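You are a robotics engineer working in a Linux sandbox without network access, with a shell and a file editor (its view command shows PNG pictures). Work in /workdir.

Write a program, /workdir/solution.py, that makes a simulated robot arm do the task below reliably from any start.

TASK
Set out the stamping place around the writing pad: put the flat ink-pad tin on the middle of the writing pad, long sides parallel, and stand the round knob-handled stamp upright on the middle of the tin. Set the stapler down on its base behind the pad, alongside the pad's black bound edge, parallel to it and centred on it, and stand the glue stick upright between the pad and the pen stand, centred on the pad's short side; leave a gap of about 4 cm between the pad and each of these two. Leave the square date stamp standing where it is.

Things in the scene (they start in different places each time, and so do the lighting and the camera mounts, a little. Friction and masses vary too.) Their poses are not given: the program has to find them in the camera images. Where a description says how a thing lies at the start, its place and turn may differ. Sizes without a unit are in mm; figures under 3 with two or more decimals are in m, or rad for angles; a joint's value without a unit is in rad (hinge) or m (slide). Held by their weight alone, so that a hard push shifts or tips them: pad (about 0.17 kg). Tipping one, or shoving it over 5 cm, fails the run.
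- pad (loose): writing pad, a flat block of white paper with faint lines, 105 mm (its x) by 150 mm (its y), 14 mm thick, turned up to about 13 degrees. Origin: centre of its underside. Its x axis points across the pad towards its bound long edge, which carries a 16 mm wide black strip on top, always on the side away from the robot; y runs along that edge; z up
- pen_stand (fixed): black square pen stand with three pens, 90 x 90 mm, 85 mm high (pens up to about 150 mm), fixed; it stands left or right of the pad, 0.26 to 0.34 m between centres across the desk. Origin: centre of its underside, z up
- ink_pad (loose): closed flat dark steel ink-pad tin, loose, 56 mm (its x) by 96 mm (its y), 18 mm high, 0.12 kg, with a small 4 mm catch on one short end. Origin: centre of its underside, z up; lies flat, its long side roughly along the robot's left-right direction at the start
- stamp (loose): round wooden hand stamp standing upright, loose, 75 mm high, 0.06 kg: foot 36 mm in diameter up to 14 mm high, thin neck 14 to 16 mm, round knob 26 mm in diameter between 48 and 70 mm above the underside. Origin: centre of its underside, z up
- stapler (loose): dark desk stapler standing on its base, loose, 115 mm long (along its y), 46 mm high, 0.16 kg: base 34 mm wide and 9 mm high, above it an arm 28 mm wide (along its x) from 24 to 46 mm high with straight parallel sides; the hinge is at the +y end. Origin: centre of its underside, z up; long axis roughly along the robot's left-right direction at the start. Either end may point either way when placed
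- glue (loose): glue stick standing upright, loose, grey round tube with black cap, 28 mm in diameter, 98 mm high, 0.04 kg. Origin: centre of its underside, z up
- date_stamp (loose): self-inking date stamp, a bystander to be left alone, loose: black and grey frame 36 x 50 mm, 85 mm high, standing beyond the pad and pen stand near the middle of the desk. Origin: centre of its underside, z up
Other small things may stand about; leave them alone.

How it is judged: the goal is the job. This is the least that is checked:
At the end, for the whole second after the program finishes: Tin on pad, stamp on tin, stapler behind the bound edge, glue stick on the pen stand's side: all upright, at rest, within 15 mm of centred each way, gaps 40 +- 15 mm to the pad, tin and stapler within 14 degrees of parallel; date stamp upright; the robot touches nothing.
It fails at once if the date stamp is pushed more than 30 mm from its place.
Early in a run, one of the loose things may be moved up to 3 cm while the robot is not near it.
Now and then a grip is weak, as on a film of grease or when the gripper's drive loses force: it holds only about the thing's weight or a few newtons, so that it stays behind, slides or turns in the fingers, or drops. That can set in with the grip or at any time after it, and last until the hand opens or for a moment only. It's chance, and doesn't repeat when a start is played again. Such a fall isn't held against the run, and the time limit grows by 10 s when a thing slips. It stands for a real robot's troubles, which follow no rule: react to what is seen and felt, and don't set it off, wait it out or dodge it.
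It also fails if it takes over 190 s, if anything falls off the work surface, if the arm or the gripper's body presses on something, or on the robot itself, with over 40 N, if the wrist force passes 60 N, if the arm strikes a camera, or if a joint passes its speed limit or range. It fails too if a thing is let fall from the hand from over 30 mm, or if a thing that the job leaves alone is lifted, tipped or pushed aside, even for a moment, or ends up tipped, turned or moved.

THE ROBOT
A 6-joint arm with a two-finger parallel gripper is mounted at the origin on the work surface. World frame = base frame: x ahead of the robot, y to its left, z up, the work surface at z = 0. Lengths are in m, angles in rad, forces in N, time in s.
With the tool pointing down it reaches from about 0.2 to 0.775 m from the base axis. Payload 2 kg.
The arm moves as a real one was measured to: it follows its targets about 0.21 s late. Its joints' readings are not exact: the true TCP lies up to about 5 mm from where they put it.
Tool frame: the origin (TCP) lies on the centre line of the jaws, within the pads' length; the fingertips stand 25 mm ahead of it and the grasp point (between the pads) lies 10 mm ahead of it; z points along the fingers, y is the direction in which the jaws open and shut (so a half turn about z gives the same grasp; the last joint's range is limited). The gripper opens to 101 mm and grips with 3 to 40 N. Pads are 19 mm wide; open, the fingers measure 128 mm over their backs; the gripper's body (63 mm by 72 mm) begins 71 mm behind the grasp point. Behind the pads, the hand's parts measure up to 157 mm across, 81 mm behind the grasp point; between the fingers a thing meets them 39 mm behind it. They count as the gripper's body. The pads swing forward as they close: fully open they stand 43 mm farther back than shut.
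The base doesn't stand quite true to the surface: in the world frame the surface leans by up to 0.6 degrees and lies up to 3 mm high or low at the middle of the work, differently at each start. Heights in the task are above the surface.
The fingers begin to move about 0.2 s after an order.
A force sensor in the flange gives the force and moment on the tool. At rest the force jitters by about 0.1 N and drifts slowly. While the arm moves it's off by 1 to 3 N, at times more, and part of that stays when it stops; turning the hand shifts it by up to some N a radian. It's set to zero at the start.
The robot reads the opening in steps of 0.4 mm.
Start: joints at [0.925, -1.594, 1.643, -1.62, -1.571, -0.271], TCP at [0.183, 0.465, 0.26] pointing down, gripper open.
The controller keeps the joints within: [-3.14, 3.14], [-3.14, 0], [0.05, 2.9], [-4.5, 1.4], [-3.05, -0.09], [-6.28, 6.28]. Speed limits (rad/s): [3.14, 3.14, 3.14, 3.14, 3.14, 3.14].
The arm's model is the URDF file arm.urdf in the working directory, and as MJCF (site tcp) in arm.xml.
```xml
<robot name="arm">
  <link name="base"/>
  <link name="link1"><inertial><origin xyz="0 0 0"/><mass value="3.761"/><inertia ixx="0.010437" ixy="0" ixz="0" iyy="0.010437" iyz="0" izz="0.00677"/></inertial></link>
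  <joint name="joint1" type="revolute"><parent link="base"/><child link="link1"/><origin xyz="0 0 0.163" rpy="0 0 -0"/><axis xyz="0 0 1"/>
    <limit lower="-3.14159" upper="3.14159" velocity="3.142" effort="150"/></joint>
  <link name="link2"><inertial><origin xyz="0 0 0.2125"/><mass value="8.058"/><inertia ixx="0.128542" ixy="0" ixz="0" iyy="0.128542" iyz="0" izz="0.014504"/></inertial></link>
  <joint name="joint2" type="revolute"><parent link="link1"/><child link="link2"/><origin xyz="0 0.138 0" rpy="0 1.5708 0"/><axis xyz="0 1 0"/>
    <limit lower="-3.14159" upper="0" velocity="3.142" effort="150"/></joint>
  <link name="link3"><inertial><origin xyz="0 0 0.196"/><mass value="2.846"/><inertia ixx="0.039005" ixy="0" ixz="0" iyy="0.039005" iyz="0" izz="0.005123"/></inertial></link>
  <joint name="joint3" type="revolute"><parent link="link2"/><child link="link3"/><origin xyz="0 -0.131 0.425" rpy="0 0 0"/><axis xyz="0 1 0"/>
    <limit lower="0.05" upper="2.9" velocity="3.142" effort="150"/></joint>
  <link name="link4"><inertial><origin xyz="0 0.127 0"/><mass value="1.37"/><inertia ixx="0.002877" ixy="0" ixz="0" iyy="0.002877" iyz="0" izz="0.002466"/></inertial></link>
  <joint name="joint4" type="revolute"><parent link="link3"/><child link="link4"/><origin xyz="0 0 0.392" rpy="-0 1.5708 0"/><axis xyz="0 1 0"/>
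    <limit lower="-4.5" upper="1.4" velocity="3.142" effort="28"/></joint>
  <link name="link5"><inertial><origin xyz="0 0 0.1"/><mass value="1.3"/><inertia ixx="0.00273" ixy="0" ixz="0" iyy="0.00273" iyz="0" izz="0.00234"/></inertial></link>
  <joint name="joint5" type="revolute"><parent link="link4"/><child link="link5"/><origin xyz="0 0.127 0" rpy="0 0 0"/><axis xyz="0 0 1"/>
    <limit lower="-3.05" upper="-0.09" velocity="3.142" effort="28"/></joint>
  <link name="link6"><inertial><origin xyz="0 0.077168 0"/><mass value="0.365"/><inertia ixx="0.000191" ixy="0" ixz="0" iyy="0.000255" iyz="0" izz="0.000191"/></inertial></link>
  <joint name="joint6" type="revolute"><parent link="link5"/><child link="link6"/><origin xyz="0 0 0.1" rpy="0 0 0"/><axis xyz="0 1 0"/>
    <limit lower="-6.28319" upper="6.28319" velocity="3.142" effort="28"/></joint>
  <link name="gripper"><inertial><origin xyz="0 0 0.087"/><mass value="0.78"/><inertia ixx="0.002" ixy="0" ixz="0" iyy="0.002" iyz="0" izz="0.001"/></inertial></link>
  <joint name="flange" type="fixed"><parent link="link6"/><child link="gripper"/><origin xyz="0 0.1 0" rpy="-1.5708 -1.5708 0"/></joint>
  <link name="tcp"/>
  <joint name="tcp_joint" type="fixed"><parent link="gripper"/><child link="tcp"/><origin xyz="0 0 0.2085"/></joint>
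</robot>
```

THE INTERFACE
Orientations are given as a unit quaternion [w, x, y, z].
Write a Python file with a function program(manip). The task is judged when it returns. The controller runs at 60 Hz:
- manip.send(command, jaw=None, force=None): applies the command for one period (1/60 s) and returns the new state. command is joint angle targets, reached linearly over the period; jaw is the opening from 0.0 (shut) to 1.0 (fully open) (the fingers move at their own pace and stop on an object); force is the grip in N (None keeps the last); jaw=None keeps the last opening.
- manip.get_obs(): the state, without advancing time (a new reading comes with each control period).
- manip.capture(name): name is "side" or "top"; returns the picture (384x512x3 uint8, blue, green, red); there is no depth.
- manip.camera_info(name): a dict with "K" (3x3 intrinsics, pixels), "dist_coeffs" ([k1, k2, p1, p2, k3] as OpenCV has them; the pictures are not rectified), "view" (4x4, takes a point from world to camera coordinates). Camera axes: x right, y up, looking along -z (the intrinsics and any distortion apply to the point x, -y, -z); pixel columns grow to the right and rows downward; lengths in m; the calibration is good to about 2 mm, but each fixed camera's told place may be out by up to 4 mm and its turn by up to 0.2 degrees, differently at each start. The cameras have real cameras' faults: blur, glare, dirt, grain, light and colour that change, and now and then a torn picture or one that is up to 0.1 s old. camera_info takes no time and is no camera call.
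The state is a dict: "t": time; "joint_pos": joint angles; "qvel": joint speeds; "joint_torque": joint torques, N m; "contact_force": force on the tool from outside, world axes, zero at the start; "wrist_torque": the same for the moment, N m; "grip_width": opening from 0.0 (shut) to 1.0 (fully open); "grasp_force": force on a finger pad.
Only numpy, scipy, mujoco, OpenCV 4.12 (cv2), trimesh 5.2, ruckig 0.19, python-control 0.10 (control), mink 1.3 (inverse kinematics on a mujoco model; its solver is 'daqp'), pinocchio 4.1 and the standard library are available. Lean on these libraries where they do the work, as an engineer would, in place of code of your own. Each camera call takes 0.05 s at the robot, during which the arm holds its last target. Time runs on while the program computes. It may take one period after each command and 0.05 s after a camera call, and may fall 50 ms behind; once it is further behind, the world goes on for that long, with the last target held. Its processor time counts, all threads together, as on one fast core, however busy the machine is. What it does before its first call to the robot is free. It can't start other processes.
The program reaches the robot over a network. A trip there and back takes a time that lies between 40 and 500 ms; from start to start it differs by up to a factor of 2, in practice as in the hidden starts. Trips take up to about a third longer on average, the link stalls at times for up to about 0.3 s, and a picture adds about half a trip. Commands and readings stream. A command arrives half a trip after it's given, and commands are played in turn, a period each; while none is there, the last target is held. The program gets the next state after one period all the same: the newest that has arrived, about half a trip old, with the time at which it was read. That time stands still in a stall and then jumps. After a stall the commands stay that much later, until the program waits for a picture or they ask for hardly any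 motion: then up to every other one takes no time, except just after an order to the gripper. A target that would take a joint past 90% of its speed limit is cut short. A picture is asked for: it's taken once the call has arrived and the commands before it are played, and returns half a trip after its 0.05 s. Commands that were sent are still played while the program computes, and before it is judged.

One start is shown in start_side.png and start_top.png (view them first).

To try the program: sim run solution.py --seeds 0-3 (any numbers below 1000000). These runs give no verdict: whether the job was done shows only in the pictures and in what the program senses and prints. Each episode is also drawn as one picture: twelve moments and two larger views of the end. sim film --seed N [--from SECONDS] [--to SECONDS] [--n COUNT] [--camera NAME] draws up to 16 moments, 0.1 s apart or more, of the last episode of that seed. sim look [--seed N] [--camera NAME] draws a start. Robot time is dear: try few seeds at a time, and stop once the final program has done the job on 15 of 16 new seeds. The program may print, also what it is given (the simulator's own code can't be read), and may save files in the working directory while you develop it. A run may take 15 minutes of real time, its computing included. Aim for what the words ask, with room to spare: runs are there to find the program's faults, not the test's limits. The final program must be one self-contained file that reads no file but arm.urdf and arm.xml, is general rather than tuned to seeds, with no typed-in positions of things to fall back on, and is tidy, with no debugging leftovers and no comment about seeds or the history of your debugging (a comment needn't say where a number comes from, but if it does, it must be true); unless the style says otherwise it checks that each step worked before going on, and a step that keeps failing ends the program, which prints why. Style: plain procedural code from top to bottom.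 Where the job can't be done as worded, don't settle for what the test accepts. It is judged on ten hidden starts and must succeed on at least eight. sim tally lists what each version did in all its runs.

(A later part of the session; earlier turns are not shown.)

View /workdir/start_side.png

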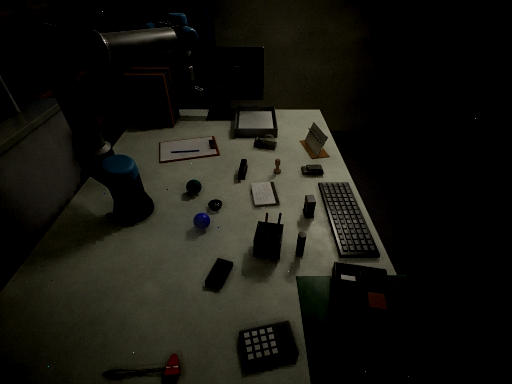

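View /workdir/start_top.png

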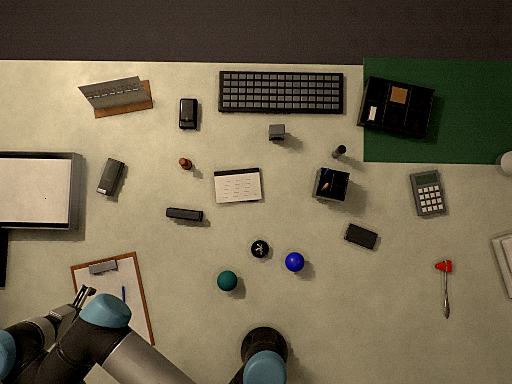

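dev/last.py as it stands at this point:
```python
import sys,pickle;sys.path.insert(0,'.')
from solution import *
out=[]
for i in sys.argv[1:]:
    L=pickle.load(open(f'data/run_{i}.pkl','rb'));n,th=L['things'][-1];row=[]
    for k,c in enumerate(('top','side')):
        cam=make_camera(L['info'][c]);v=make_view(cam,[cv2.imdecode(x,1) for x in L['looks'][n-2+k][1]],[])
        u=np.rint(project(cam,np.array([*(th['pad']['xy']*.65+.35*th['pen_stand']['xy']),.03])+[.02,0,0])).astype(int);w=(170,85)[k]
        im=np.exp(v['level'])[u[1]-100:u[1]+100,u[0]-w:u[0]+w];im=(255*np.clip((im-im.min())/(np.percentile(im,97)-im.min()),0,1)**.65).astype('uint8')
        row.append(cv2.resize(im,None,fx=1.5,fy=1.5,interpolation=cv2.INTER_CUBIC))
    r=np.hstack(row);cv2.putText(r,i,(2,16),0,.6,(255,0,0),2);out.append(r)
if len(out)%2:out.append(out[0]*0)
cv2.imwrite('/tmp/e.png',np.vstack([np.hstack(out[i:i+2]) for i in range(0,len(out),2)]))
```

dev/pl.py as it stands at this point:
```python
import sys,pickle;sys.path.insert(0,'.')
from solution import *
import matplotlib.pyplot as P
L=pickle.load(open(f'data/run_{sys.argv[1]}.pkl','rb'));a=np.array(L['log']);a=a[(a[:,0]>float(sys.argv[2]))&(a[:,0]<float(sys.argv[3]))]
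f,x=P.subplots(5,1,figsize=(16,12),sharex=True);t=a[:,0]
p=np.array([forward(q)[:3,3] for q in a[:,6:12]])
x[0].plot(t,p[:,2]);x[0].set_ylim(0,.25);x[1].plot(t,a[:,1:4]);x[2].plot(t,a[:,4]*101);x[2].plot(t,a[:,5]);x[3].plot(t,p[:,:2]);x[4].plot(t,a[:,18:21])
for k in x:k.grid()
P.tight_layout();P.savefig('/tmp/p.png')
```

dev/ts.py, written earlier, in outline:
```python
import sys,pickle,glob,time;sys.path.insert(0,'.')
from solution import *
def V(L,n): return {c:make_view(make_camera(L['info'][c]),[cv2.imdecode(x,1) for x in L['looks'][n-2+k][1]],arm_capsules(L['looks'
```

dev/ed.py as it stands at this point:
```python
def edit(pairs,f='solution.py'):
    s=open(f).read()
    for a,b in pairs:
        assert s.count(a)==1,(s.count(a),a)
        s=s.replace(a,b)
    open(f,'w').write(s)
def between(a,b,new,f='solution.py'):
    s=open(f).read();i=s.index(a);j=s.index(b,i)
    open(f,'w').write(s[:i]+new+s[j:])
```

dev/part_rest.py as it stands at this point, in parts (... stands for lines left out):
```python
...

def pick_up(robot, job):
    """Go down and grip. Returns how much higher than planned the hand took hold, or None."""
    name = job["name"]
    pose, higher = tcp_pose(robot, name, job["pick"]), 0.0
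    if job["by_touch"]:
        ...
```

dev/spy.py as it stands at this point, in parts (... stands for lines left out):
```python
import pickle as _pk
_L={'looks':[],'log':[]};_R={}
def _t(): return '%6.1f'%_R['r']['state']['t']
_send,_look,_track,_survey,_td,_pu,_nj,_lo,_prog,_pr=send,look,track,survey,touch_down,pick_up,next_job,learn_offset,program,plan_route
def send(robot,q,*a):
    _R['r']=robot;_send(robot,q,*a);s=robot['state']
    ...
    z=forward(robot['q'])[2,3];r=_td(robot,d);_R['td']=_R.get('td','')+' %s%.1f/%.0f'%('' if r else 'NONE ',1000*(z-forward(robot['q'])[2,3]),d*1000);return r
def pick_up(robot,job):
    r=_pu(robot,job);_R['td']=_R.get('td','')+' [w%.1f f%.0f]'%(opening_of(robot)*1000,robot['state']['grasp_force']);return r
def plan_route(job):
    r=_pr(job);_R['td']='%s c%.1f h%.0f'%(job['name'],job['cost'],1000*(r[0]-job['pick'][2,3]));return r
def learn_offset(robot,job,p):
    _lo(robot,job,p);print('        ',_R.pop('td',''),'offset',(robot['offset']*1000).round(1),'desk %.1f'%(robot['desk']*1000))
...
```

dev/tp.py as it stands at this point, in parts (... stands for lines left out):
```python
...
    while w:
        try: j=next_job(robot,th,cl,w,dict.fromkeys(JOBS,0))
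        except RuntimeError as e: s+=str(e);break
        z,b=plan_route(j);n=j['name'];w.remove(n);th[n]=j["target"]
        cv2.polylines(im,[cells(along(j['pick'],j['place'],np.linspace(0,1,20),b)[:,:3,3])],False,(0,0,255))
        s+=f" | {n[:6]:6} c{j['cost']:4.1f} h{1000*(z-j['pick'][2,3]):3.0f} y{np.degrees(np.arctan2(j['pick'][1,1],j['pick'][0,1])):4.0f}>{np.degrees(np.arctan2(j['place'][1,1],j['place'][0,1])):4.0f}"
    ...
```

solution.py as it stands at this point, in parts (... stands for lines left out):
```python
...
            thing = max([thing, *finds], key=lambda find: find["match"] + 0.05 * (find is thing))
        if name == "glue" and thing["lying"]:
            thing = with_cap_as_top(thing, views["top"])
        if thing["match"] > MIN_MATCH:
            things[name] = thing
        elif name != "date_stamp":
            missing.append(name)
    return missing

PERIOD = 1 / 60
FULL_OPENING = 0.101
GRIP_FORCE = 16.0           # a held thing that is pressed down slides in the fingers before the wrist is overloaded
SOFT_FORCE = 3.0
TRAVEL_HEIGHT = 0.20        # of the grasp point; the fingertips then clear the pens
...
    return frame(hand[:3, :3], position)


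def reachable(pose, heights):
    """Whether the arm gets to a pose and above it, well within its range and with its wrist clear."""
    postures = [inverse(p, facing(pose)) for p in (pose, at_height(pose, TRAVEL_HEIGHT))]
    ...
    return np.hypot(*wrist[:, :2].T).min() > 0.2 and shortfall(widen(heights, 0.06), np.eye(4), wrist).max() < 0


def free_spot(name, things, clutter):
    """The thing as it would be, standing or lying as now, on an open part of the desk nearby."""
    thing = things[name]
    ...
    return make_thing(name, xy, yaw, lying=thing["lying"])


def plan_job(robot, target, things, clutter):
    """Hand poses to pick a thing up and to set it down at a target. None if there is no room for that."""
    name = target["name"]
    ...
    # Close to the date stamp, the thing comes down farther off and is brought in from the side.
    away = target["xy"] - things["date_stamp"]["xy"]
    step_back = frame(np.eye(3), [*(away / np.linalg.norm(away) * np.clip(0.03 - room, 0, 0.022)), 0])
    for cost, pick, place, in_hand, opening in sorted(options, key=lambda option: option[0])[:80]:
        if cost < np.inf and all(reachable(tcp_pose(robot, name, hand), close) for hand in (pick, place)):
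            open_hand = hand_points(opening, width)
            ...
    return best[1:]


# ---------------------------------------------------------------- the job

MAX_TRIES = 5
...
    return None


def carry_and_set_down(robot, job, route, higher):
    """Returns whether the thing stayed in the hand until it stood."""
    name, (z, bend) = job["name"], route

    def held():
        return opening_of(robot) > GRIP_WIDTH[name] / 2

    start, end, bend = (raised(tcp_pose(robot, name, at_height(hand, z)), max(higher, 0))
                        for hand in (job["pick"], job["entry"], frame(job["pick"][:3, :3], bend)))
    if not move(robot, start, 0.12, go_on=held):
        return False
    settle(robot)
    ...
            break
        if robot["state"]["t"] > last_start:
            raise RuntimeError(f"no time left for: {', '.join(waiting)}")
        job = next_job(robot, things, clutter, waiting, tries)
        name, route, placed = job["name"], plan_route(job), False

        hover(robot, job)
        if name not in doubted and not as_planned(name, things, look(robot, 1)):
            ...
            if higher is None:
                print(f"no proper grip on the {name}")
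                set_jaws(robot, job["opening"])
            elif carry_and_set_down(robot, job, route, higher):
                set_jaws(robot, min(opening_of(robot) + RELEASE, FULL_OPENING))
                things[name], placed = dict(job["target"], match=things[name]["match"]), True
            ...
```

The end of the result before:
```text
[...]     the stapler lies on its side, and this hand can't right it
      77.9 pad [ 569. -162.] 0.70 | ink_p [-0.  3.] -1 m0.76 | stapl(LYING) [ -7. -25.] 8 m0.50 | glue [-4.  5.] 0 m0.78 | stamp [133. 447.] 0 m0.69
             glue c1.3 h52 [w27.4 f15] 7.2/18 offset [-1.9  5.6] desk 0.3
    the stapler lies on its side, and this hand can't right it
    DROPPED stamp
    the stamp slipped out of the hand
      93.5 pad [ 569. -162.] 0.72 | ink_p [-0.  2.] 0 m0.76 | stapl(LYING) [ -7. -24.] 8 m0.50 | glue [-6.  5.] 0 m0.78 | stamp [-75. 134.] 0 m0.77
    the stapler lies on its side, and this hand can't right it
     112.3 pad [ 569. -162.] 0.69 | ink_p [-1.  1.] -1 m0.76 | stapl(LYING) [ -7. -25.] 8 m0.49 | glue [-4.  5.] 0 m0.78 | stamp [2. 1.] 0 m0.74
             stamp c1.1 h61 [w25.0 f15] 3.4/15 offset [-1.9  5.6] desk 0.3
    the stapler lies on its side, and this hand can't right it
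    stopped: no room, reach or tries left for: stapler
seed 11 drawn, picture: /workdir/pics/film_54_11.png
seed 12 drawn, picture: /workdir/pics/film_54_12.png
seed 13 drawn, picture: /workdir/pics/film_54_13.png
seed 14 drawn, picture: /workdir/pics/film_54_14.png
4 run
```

```bash
cd /workdir; python dev/last.py 66579 22074; python dev/pl.py 20985 44 92; cat > dev/dbg.py <<'E'
import sys,pickle;sys.path.insert(0,'.');sys.path.insert(0,'dev')
from ts import *
import solution as S
L=pickle.load(open('data/run_22074.pkl','rb'));th=L['things'][6][1];cl=clutter_map(V(L,2)['top'],L['things'][0][1]);print(th['glue'],th['pen_stand'])
robot={"offset": np.zeros(2), "unsure": 0.002 ** 2 * np.eye(2), "desk": 0.0}
known,close,roomy=height_maps(others_than('glue',th),cl)
for p,c in grips(th['glue'],robot['unsure']):
    t=tcp_pose(robot,'glue',p);q=inverse(t,facing(t))
    w=None if q is None else np.vstack([np.linspace(a, b, 8) - [0, 0, r] for a, b, r in arm_capsules(q, 0)[3:6]])
    print(c,p[:3,2].round(2),shortfall(known,p,hand_points(.05,.028)).max().round(3),reachable(t,close),None if q is None else (q.round(2),np.hypot(*w[:,:2].T).min().round(2),w[:,2].min().round(2)))
E
python dev/dbg.py
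```

View /tmp/e.png

View /tmp/p.png

View /workdir/pics/film_54_14.png

```text
{'name': 'glue', 'xy': array([0.43626472, 0.12734714]), 'yaw': np.float64(3.1276300195738385), 'floor': 0.0, 'lying': True, 'match': np.float64(0.5751305167011354), 'sight': np.float64(1.0)} {'name': 'pen_stand', 'xy': array([ 0.57674863, -0.14335044]), 'yaw': np.float64(-0.2994032998648454), 'floor': 0.0, 'lying': False, 'match': np.float64(0.804145935432376), 'sight': np.float64(0.6499999999999999)}
0 [ 0.71 -0.01 -0.71] -0.007 False (array([-0.02, -1.23,  2.87, -4.  , -1.57, -0.  ]), np.float64(0.11), np.float64(0.11))
0 [ 0.71 -0.01 -0.71] -0.007 False (array([-0.02, -1.23,  2.87, -4.  , -1.57, -3.14]), np.float64(0.11), np.float64(0.11))
0.5 [ 0.5  -0.01 -0.87] -0.007 False (array([-0.02, -1.64,  2.7 , -3.16, -1.57, -0.  ]), np.float64(0.16), np.float64(0.15))
0.5 [ 0.5  -0.01 -0.87] -0.007 False (array([-0.02, -1.64,  2.7 , -3.16, -1.57, -3.14]), np.float64(0.16), np.float64(0.15))
0.5 [ 0.87 -0.01 -0.5 ] -0.006 False None
0.5 [ 0.87 -0.01 -0.5 ] -0.006 False None
1 [ 0.26 -0.   -0.97] -0.008 True (array([-0.02, -1.66,  2.48, -2.65, -1.57, -0.  ]), np.float64(0.23), np.float64(0.17))
1 [ 0.26 -0.   -0.97] -0.008 True (array([-0.02, -1.66,  2.48, -2.65, -1.57, -3.14]), np.float64(0.23), np.float64(0.17))
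1 [ 0.  0. -1.] -0.008 True (array([-0.02, -1.55,  2.26, -2.28, -1.57, -0.  ]), np.float64(0.31), np.float64(0.18))
1 [ 0.  0. -1.] -0.008 True (array([-0.02, -1.55,  2.26, -2.28, -1.57, -3.14]), np.float64(0.31), np.float64(0.18))
1 [-0.42  0.01 -0.91] -0.008 True (array([-0.02, -1.27,  1.87, -1.73, -1.57, -0.  ]), np.float64(0.45), np.float64(0.16))
1 [-0.42  0.01 -0.91] -0.008 True (array([-0.02, -1.27,  1.87, -1.73, -1.57, -3.14]), np.float64(0.45), np.float64(0.16))
```

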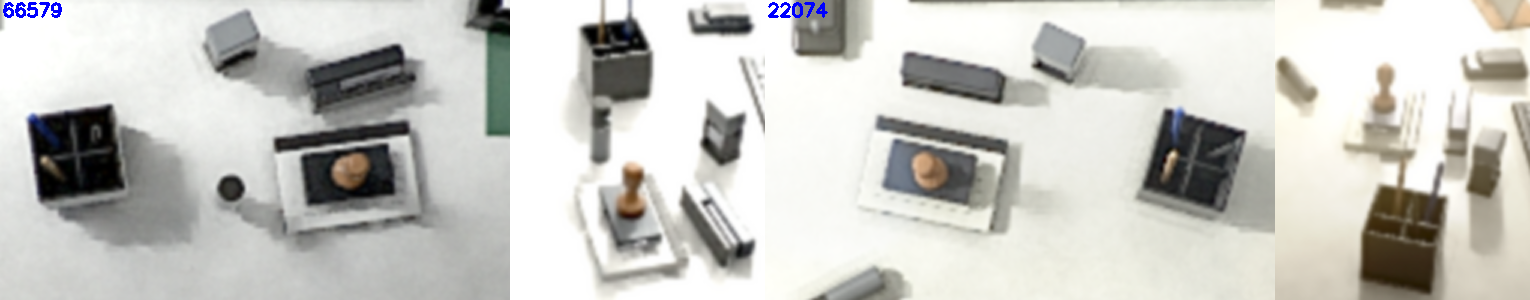

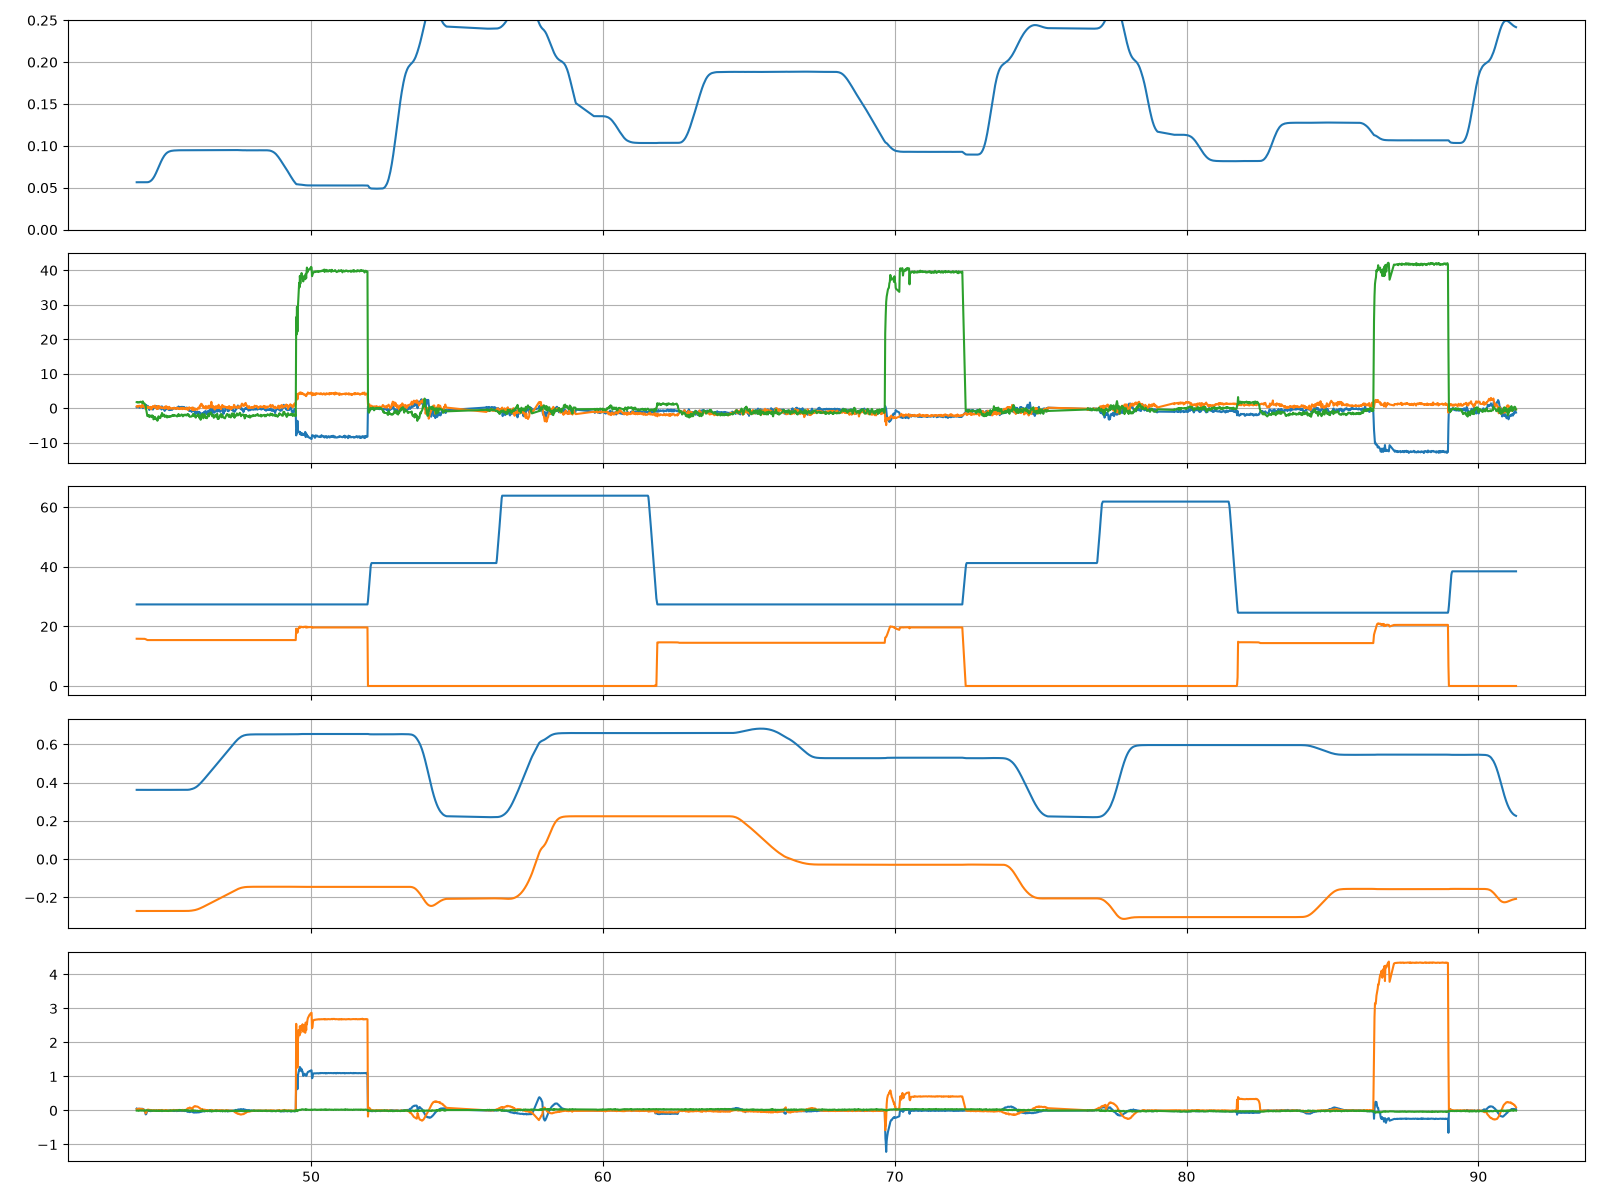

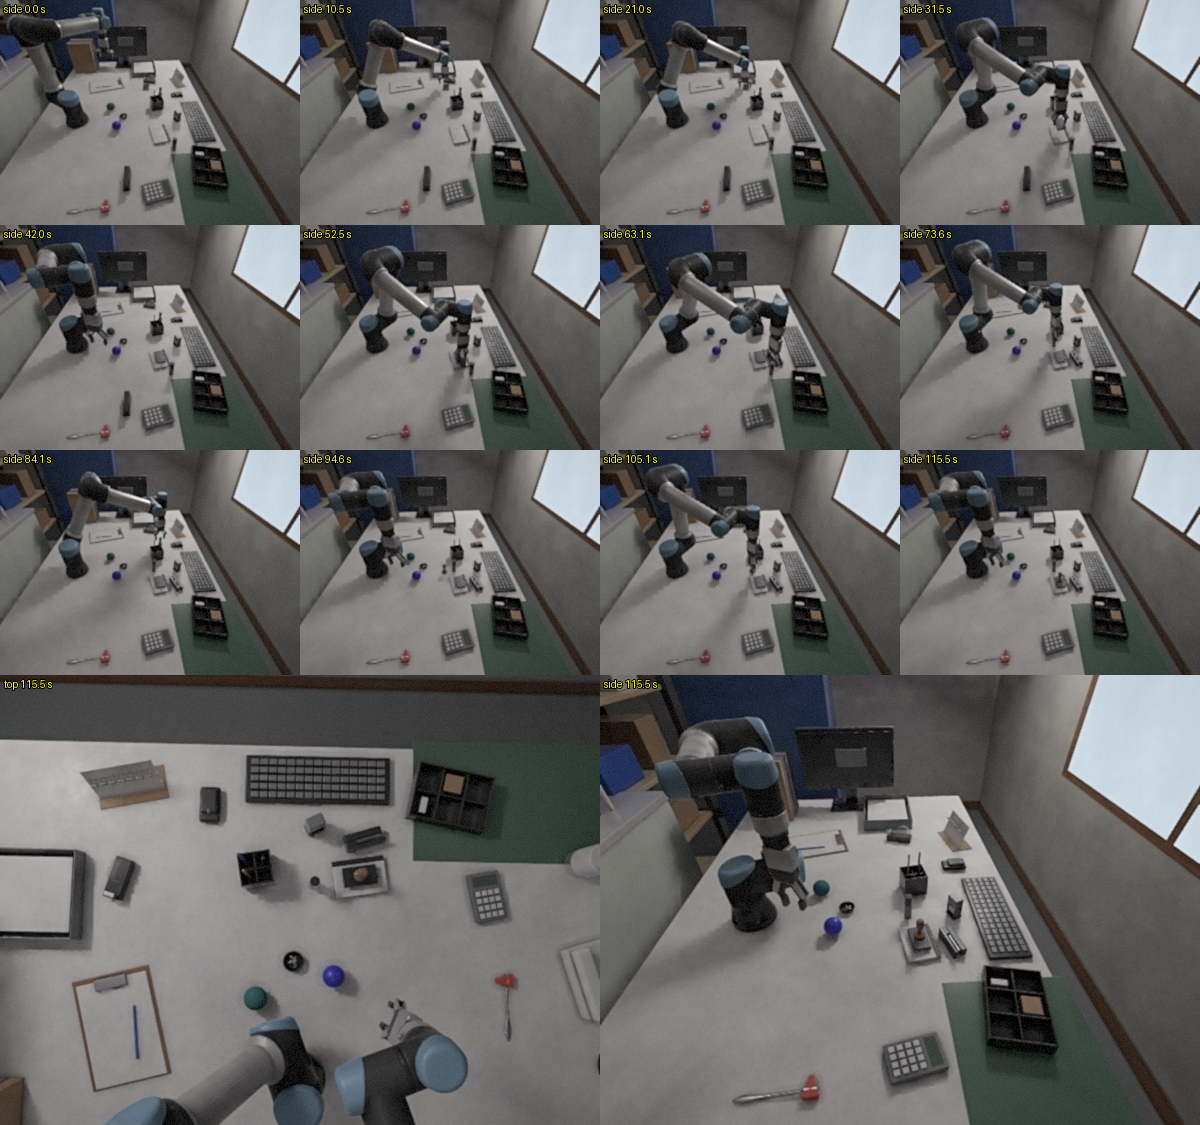

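```bash
cd /workdir; python - <<'E'
import sys;sys.path.insert(0,'dev')
from ed import *
between('def reachable(','def free_spot(','''def reachable(poses, heights):
    """Whether the arm gets through the poses in turn, well within its range and with its wrist clear."""
    q = facing(poses[0])
    for pose in poses:
        q = inverse(pose, q)
        if q is None or not (0.3 < q[2] < 2.6 and -3.3 < q[3] < -0.3 and -2.75 < q[4] < -0.4 and abs(q[5]) < 6):
            return False
        wrist = np.vstack([np.linspace(a, b, 8) - [0, 0, radius] for a, b, radius in arm_capsules(q, 0)[3:6]])
        if np.hypot(*wrist[:, :2].T).min() < 0.2 or shortfall(heights, np.eye(4), wrist).max() > 0:
            return False
    return True


''')
between('    for cost, pick, place, in_hand, opening in sorted(options','# ---------------------------------------------------------------- the job','''    for_wrist = widen(close, 0.06)
    for cost, pick, place, in_hand, opening in sorted(options, key=lambda option: option[0])[:80]:
        ends = [tcp_pose(robot, name, hand) for hand in (pick, place)]
        if cost == np.inf or not all(reachable([end, at_height(end, TRAVEL_HEIGHT)], for_wrist) for end in ends):
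            continue
        entry = step_back @ place
        load = np.vstack([hand_points(width, width), apply(in_hand, SHAPES[name]["points"][::3])])
        for route in routes(pick, entry, load, roomy)[:6]:
            start, end, bend = (tcp_pose(robot, name, hand) for hand in route)
            if reachable(along(start, end, np.linspace(0, 1, 9), bend[:3, 3]), for_wrist):
                open_hand = hand_points(opening, width)
                return {"name": name, "target": target, "cost": cost, "lying": thing["lying"], "by_touch": by_touch,
                        "pick": pick, "route": route, "entry": entry, "place": place, "opening": opening,
                        "hover": corners_of(thing)[:, 2].max() + 0.025 - apply(pick, open_hand)[:, 2].min(),
                        "tips_down": shortfall(known, pick, open_hand).max()}
    return None


''')
edit([
('def plan_job(','''def routes(pick, place, load, heights):
    """Level routes for the load as hand poses (start, end, bend); short, low ones over bare desk first."""
    span, rise = np.linalg.norm((place - pick)[:2, 3]), abs(place[2, 3] - pick[2, 3])
    start, end = (at_height(hand, max(pick[2, 3], place[2, 3])) for hand in (pick, place))
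    found = []
    for shift in offsets(0.4, 0.05):
        if np.linalg.norm(shift) > span:
            continue
        bend = frame(start[:3, :3], (start + end)[:3, 3] / 2 + [*shift, 0])
        poses = along(start, end, np.linspace(0, 1, 45), bend[:3, 3])
        radii = np.linalg.norm(poses[:, :2, 3], axis=1)
        if shift.any() and (radii.min() < min(0.33, *radii[[0, -1]]) or radii.max() > max(0.74, *radii[[0, -1]])):
            continue
        lift = max(CARRY_HEIGHT - rise / 2, shortfall(heights, poses, load).max() + 0.02)
        over_things = span * np.mean(heights[tuple(cells(poses[:, :3, 3]).T[::-1])] > 0)
        found.append((lift + 0.1 * np.linalg.norm(shift) + 0.15 * over_things, lift, bend))
    return [[raised(hand, lift) for hand in (start, end, bend)] for _, lift, bend in sorted(found, key=lambda f: f[0])]


def plan_job('''),
('''def carry_and_set_down(robot, job, route, higher):''','''def carry_and_set_down(robot, job, higher):'''),
('name, (z, bend) = job["name"], route','name = job["name"]'),
('''    start, end, bend = (raised(tcp_pose(robot, name, at_height(hand, z)), max(higher, 0))
                        for hand in (job["pick"], job["entry"], frame(job["pick"][:3, :3], bend)))
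''','''    start, end, bend = (raised(tcp_pose(robot, name, hand), max(higher, 0)) for hand in job["route"])
'''),
('''        job = next_job(robot, things, clutter, waiting, tries)
        name, route, placed = job["name"], plan_route(job), False
''','''        # Small corrections come last, except for the tin, which has to be right before the stamp goes on.
        pressing = [name for name in waiting if name == "ink_pad" or not in_place(name, things, 0.012)]
        job = next_job(robot, things, clutter, pressing or waiting, tries)
        name, placed = job["name"], False
'''),
('carry_and_set_down(robot, job, route, higher):\n                set','carry_and_set_down(robot, job, higher):\n                set'),
('GRIP_FORCE = 16.0','GRIP_FORCE = 13.0'),
('''        if thing["match"] > MIN_MATCH:
            things[name] = thing
        elif name != "date_stamp":''','''        if thing["match"] > MIN_MATCH * (1.0 if name in JOBS else 0.6):
            things[name] = thing
        else:'''),
('span, rise = np','span, step = np'),('CARRY_HEIGHT - rise / 2','CARRY_HEIGHT - step / 2'),
])
edit([(",program,plan_route",",program,None"),('''def plan_route(job):
    r=_pr(job);_R['td']='%s c%.1f h%.0f'%(job['name'],job['cost'],1000*(r[0]-job['pick'][2,3]));return r''','''def next_job(*a):
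    job=_nj(*a);_R['td']='%s c%.1f h%.0f'%(job['name'],job['cost'],1000*(job['route'][0][2,3]-job['pick'][2,3]));return job''')],'dev/spy.py')
edit([("z,b=plan_route(j);","z,b=j['route'][0][2,3],j['route'][2][:3,3];")],'dev/tp.py')
E
OMP_NUM_THREADS=1 OPENBLAS_NUM_THREADS=1 python dev/tp.py | cut -c1-200
cat > dev/fuzz.py <<'E'
import sys,pickle,glob,time,io,contextlib;sys.path.insert(0,'.')
from solution import *
import solution as S
class Man:
    def __init__(s,q): s.q=q;s.log=[]
    def send(s,q,**k): s.log.append(q);return {'t':len(s.log)/60,'joint_pos':q,'contact_force':np.zeros(3),'grip_width':.28,'grasp_force':0}
def run(sd):
    d=pickle.load(open(f'data/s_{sd:03d}.pkl','rb'));th0=pickle.load(open(f'/tmp/th_{sd:03d}.pkl','rb'));rng=np.random.default_rng(sd)
    cl=clutter_map(make_view(make_camera(d['info']['top']),d['top'],[]),th0);out=f'{sd}'
    for n in ROUND*2:
        th=dict(th0)
        for m in JOBS[:JOBS.index(n)]: th[m]=give_way(target_of(m,th),th)
        for _ in range(99):
            s=rng.uniform();t=make_thing(n,s*th[n]['xy']+(1-s)*target_of(n,th)['xy']+rng.normal(0,.04,2),rng.uniform(0,6.28),lying=True)
            if all(room_between(t,o)>.003 and not covers(t,o['xy']) for o in others_than(n,th)) and cl[tuple(cells(t['xy'])[::-1])]==0: break
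        th[n]=t;q=np.array([0.925, -1.594, 1.643, -1.62, -1.571, -0.271]);man=Man(q)
        robot={'manip':man,'q':q,'state':man.send(q),"offset": np.zeros(2), "unsure": 0.003 ** 2 * np.eye(2), "desk": 0.0};tr=dict.fromkeys(JOBS,0);k=0;low=1;tc=0;res=''
        try:
          with contextlib.redirect_stdout(io.StringIO()):
            while k<7:
                w=[m for m in JOBS if not in_place(m,th,.01)]
                if not w:break
                t0=time.process_time();j=next_job(robot,th,cl,w,tr);tc=max(tc,time.process_time()-t0);th[j['name']]=j['target'];tr[j['name']]+=1;k+=1
                m=j['name'];a=at_height(tcp_pose(robot,m,j['pick']),TRAVEL_HEIGHT);i=len(man.log);move_joints(robot,inverse(a,facing(a)));seg=man.log[i:]
                move(robot,tcp_pose(robot,m,j['pick']),.25);A,B,C=(tcp_pose(robot,m,h) for h in j['route']);move(robot,A,.12);move(robot,B,CARRY_SPEED[m],C[:3,3]);move(robot,tcp_pose(robot,m,j['place']),.06);rise(robot);i=len(man.log);park(robot);seg+=man.log[i:]
                low=min(low,min(apply(forward(q),hand_points(.04,0)+[0,0,.01])[:,2].min() for q in seg[::4]))
        except RuntimeError as e: res=str(e)[:18]
        out+=f" | {n} +{k-(4-JOBS.index(n))} low{low:.3f} v{abs(np.diff(man.log,axis=0)).max()*60 if k else 0:.1f} {tc:.1f}s {res}"
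    return out
if __name__=='__main__':
    import multiprocessing as mp
    print(*mp.Pool(4).map(run,range(32)),sep='\n')
E
OMP_NUM_THREADS=1 OPENBLAS_NUM_THREADS=1 python dev/fuzz.py
```

```text
000 d0.7 | ink_pa c 0.0 h 52 y  -1> -13 | staple c 0.0 h 52 y   2> -13 | glue   c 1.7 h 81 y   0>   2 | stamp  c 1.7 h 61 y   0>   2 0.6s
001 d0.5 | ink_pa c 0.0 h 90 y   2>  11 | staple c 0.3 h 45 y  40>  11 | glue   c 1.9 h 45 y  45>  41 | stamp  c 1.7 h 74 y   0>  -4 0.6s
002 d0.9 | ink_pa c 0.1 h 90 y  18> -10 | glue   c 1.7 h 45 y   0>   4 | staple c 0.2 h 52 y -31> -11 | stamp  c 1.7 h 66 y   0>   4 0.6s
003 d2.6 | ink_pa c 0.0 h 52 y   2>   2 | staple c 0.1 h 45 y -18>   2 | glue   c 1.7 h 45 y   0>   2 | stamp  c 1.7 h 61 y   0>   2 0.7s
004 d0.5 | ink_pa c 0.0 h 52 y  -7> -11 | staple c 0.0 h 45 y -14> -11 | glue   c 1.7 h 45 y   0>   4 | stamp  c 1.7 h 61 y   0>   4 0.6s
005 d0.8 | ink_pa c 0.8 h 52 y   6>  -6 | staple c 0.0 h 52 y -14>  -6 | glue   c 1.7 h 45 y   0>  -6 | stamp  c 1.7 h 61 y   0>  -6 0.8s
006 d0.8 | ink_pa c 0.0 h 52 y  -6>  -3 | staple c 0.0 h105 y   6>  -3 | glue   c 1.7 h 45 y   0>  -3 | stamp  c 1.7 h 61 y   0>  -3 0.7s
007 d1.7 | ink_pa c 0.1 h 52 y -26>  -7 | staple c 0.0 h 45 y  -2>  -7 | glue   c 1.7 h 45 y   0>  -7 | stamp  c 1.7 h 61 y   0>  -7 0.7s
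008 d0.8 | ink_pa c 0.3 h 52 y -33>   6 | glue   c 4.5 h 45 y  60>  66 | stamp  c 1.7 h 61 y   0>   6 | staple c16.7 h 90 y  -1>   6 0.7s
009 d0.5 | ink_pa c 0.1 h 52 y -14>   6 | staple c 0.0 h 52 y  -2>   6 | glue   c 1.7 h105 y   0>   6 | stamp  c 1.7 h 61 y   0>   6 0.5s
010 d0.8 | ink_pa c 1.0 h 52 y  -4> -10 | staple c 3.1 h 52 y  13> -10 | glue   c 1.7 h 45 y   0>   5 | stamp  c 2.6 h 61 y -30> -25 0.5s
011 d0.9 | ink_pa c 0.2 h 52 y  24> -13 | staple c 0.3 h 52 y  30> -13 | glue   c 1.7 h 45 y   0>   2 | stamp  c 1.7 h 61 y   0>   2 0.6s
012 d0.0 | ink_pa c 0.0 h 87 y -14>  -8 | glue   c 1.7 h 45 y   0>   7 | stamp  c 1.7 h 61 y   0>   7 | staple c17.3 h 90 y  16>  -8 0.8s
013 d1.1 | ink_pa c 0.0 h 66 y -15>  -6 | staple c 1.5 h 45 y -29>  -6 | glue   c 1.7 h 52 y   0>  -6 | stamp  c 1.7 h 61 y   0>  -6 0.6s
014 d0.8 | ink_pa c 0.0 h 90 y  -9>   9 | staple c 0.0 h 52 y  -1>   9 | glue   c 1.7 h 45 y   0>  -6 | stamp  c 1.7 h 61 y   0>  -6 0.7s
015 d0.0 | ink_pa c 0.1 h 90 y  15> -11 | staple c 0.0 h 52 y -18> -11 | glue   c 1.7 h 45 y   0>   4 | stamp  c 1.7 h 66 y   0>   4 0.7s
016 d0.8 | ink_pa c 0.0 h 52 y   2>  -4 | glue   c 1.7 h 45 y   0>  -4 | stamp  c 1.7 h 61 y   0>  -4 | staple c 5.4 h 45 y  26>  -4 1.1s
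017 d0.8 | ink_pa c 0.0 h 52 y -15>  -3 | staple c 0.4 h 45 y  -2>  -3 | glue   c 1.7 h 45 y   0>  -3 | stamp  c 1.7 h 61 y   0>  -3 0.6s
018 d1.1 | ink_pa c 0.0 h 52 y   3> -10 | staple c 0.0 h 45 y   0> -10 | glue   c 1.7 h 45 y -15> -11 | stamp  c 1.7 h 61 y   0>   4 0.6s
019 d3.3 | ink_pa c 0.0 h 52 y -13> -11 | staple c 0.2 h 45 y -35> -11 | glue   c 1.7 h 81 y   0>   4 | stamp  c 1.7 h 61 y   0>   4 0.6s
020 d2.1 | ink_pa c 0.2 h 52 y -27>   1 | staple c 0.6 h 95 y  10>   1 | glue   c 1.7 h 45 y   0>   1 | stamp  c 1.7 h 76 y -15> -14 0.8s
021 d0.8 | ink_pa c 0.0 h 52 y   1> -10 | staple c 0.0 h 52 y  10> -11 | glue   c 1.7 h 81 y   0>   4 | stamp  c 1.7 h 90 y -15> -11 0.6s
022 d0.7 | ink_pa c 0.0 h 52 y   0>   4 | staple c 0.0 h 45 y  -5>   4 | glue   c 1.7 h 45 y   0>   4 | stamp  c 1.7 h 61 y   0>   4 0.6s
023 d2.7 | ink_pa c 0.6 h 81 y -35> -10 | staple c 0.0 h 52 y   2> -10 | glue   c 1.7 h 45 y   0>   5 | stamp  c 1.7 h 61 y   0>   5 0.8s
024 d1.3 | ink_pa c 0.0 h 52 y   9>  -0 | staple c 0.4 h 90 y   9>  -0 | glue   c 1.7 h 52 y   0>   0 | stamp  c 1.7 h 61 y   0>   0 0.6s
025 d0.7 | ink_pa c 0.0 h 90 y -16>  -3 | glue   c 1.7 h 45 y   0>  -3 | stamp  c 1.7 h 61 y   0>  -3 | staple c14.0 h 90 y  -7>  -3 0.8s
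026 d0.0 | ink_pa c 0.0 h 52 y  12>   5 | staple c 0.1 h105 y -22>   5 | glue   c 1.7 h 45 y   0>   5 | stamp  c 1.7 h 61 y   0>   5 0.6s
027 d0.8 | ink_pa c 0.4 h 52 y  41>  -5 | staple c 0.0 h105 y -10>  -5 | glue   c 1.7 h 45 y   0>  -5 | stamp  c 1.7 h 61 y   0>  -5 0.7s
028 d1.7 | ink_pa c 0.4 h 52 y  37> -11 | glue   c 1.7 h 45 y   0>   4 | stamp  c 1.7 h 61 y   0>   4 | staple c10.6 h 52 y -15> -11 0.8s
029 d0.7 | ink_pa c 0.0 h 66 y   4>  -6 | staple c 0.1 h 45 y  13>  -6 | glue   c 1.7 h 45 y   0>  -6 | stamp  c 1.7 h 61 y   0>  -6 0.7s
030 d1.1 | staple c 0.4 h 45 y -40>   2 | glue   c 1.7 h 45 y   0>   2 | ink_pa c 8.5 h 90 y  46>   2 | stamp  c 1.7 h 61 y   0>   2 0.8s
031 d0.0 | ink_pa c 0.1 h 52 y -19>  -1 | staple c 0.3 h 45 y  38>  -1 | glue   c 1.7 h 45 y   0>  -1 | stamp  c 1.7 h 61 y   0>  -1 0.7s
0 | glue +2 low0.164 v1.4 0.4s  | stamp +0 low0.173 v1.4 0.1s  | glue +1 low0.176 v1.4 0.3s  | stamp +0 low0.176 v1.4 0.1s 
1 | glue +0 low0.173 v1.4 0.2s  | stamp +1 low0.179 v1.4 0.3s  | glue +2 low0.178 v1.4 1.9s  | stamp +1 low0.179 v1.4 1.1s 
2 | glue +0 low0.171 v1.4 0.3s  | stamp +0 low0.163 v1.4 0.2s  | glue +0 low0.171 v1.4 0.2s  | stamp +-1 low1.000 v0.0 0.0s no room, reach or 
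3 | glue +1 low0.178 v1.4 0.6s  | stamp +1 low0.178 v1.4 0.5s  | glue +2 low0.179 v1.4 0.4s  | stamp +0 low0.176 v1.4 0.2s 
4 | glue +0 low0.172 v1.4 0.3s  | stamp +1 low0.177 v1.4 0.5s  | glue +0 low0.178 v1.4 0.1s  | stamp +1 low0.179 v1.4 1.8s 
5 | glue +0 low0.178 v1.4 0.3s  | stamp +0 low0.170 v1.4 0.1s  | glue +0 low0.173 v1.4 0.3s  | stamp +0 low0.170 v1.4 0.1s 
6 | glue +0 low0.178 v1.4 0.3s  | stamp +0 low0.179 v1.4 0.2s  | glue +0 low0.178 v1.4 0.2s  | stamp +6 low0.178 v1.4 0.5s 
7 | glue +0 low0.150 v1.4 0.2s  | stamp +1 low0.179 v1.4 1.7s  | glue +0 low0.176 v1.4 0.2s  | stamp +1 low0.179 v1.4 0.3s 
8 | glue +0 low0.178 v1.4 0.3s  | stamp +4 low0.180 v1.4 0.5s no room, reach or  | glue +0 low0.177 v1.4 0.3s  | stamp +0 low0.170 v1.4 0.1s 
9 | glue +-1 low0.180 v1.4 0.2s no room, reach or  | stamp +0 low0.169 v1.4 0.1s  | glue +1 low0.178 v1.4 0.4s  | stamp +0 low0.179 v1.4 0.1s 
10 | glue +0 low0.175 v1.3 0.2s  | stamp +1 low0.179 v1.4 0.3s  | glue +0 low0.172 v1.4 0.2s  | stamp +0 low0.173 v1.4 0.1s 
11 | glue +0 low0.170 v1.4 0.2s  | stamp +4 low0.175 v1.4 0.5s no room, reach or  | glue +0 low0.177 v1.4 0.2s  | stamp +-1 low1.000 v0.0 0.0s no room, reach or 
12 | glue +0 low0.178 v1.4 0.2s  | stamp +0 low0.171 v1.4 0.1s  | glue +1 low0.178 v1.4 0.6s  | stamp +0 low0.176 v1.4 0.1s 
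13 | glue +-1 low0.180 v1.4 0.3s no room, reach or  | stamp +0 low0.171 v1.4 0.1s  | glue +0 low0.178 v1.4 0.1s  | stamp +0 low0.168 v1.4 0.1s 
14 | glue +1 low0.178 v1.4 1.5s  | stamp +-1 low1.000 v0.0 0.0s no room, reach or  | glue +0 low0.158 v1.4 0.2s  | stamp +1 low0.179 v1.4 0.4s 
15 | glue +0 low0.178 v1.4 0.2s  | stamp +0 low0.169 v1.4 0.1s  | glue +0 low0.170 v1.4 0.3s  | stamp +0 low0.173 v1.4 0.1s 
16 | glue +0 low0.172 v1.4 0.3s  | stamp +1 low0.178 v1.4 1.7s  | glue +0 low0.178 v1.4 0.2s  | stamp +1 low0.178 v1.4 0.3s 
17 | glue +3 low0.178 v1.4 0.4s  | stamp +4 low0.178 v1.4 1.0s no room, reach or  | glue +0 low0.170 v1.4 0.2s  | stamp +4 low0.180 v1.4 0.4s no room, reach or 
18 | glue +1 low0.179 v1.4 0.4s  | stamp +2 low0.179 v1.4 0.4s  | glue +1 low0.179 v1.4 1.8s  | stamp +1 low0.178 v1.4 0.5s 
19 | glue +1 low0.178 v1.4 0.5s  | stamp +0 low0.158 v1.4 0.1s  | glue +0 low0.178 v1.4 0.2s  | stamp +1 low0.174 v1.4 1.8s 
20 | glue +0 low0.171 v1.4 0.2s  | stamp +2 low0.169 v1.4 0.3s  | glue +0 low0.173 v1.4 0.2s  | stamp +0 low0.171 v1.4 0.1s 
21 | glue +0 low0.165 v1.4 0.2s  | stamp +1 low0.178 v1.4 1.8s  | glue +0 low0.176 v1.4 0.2s  | stamp +0 low0.174 v1.4 0.1s 
22 | glue +-1 low0.180 v1.4 0.2s no room, reach or  | stamp +0 low0.173 v1.4 0.1s  | glue +0 low0.178 v1.4 0.2s  | stamp +1 low0.176 v1.4 1.7s 
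23 | glue +0 low0.160 v1.4 0.3s  | stamp +4 low0.178 v1.4 0.3s no room, reach or  | glue +0 low0.177 v1.4 0.3s  | stamp +4 low0.180 v1.4 1.8s no room, reach or 
24 | glue +0 low0.172 v1.4 0.2s  | stamp +2 low0.172 v1.4 0.4s  | glue +0 low0.172 v1.4 0.2s  | stamp +2 low0.178 v1.4 0.5s 
25 | glue +0 low0.170 v1.4 0.2s  | stamp +1 low0.172 v1.4 1.8s  | glue +0 low0.170 v1.4 0.2s  | stamp +0 low0.168 v1.4 0.1s 
26 | glue +0 low0.156 v1.4 0.2s  | stamp +0 low0.172 v1.4 0.1s  | glue +0 low0.179 v1.4 0.2s  | stamp +0 low0.168 v1.4 0.1s 
27 | glue +0 low0.179 v1.4 0.2s  | stamp +1 low0.178 v1.4 0.4s  | glue +2 low0.178 v1.4 0.4s  | stamp +1 low0.178 v1.4 0.6s 
28 | glue +0 low0.177 v1.4 0.2s  | stamp +0 low0.173 v1.4 0.1s  | glue +1 low0.156 v1.4 0.6s  | stamp +1 low0.178 v1.4 2.1s 
29 | glue +1 low0.178 v1.4 0.5s  | stamp +0 low0.171 v1.4 0.1s  | glue +0 low0.161 v1.4 0.1s  | stamp +1 low0.178 v1.4 2.0s 
30 | glue +0 low0.161 v1.4 0.2s  | stamp +0 low0.170 v1.4 0.1s  | glue +1 low0.171 v1.4 2.1s  | stamp +1 low0.178 v1.4 0.5s 
31 | glue +0 low0.169 v1.4 0.2s  | stamp +0 low0.179 v1.4 0.1s  | glue +0 low0.150 v1.4 0.3s  | stamp +1 low0.179 v1.4 1.9s
```

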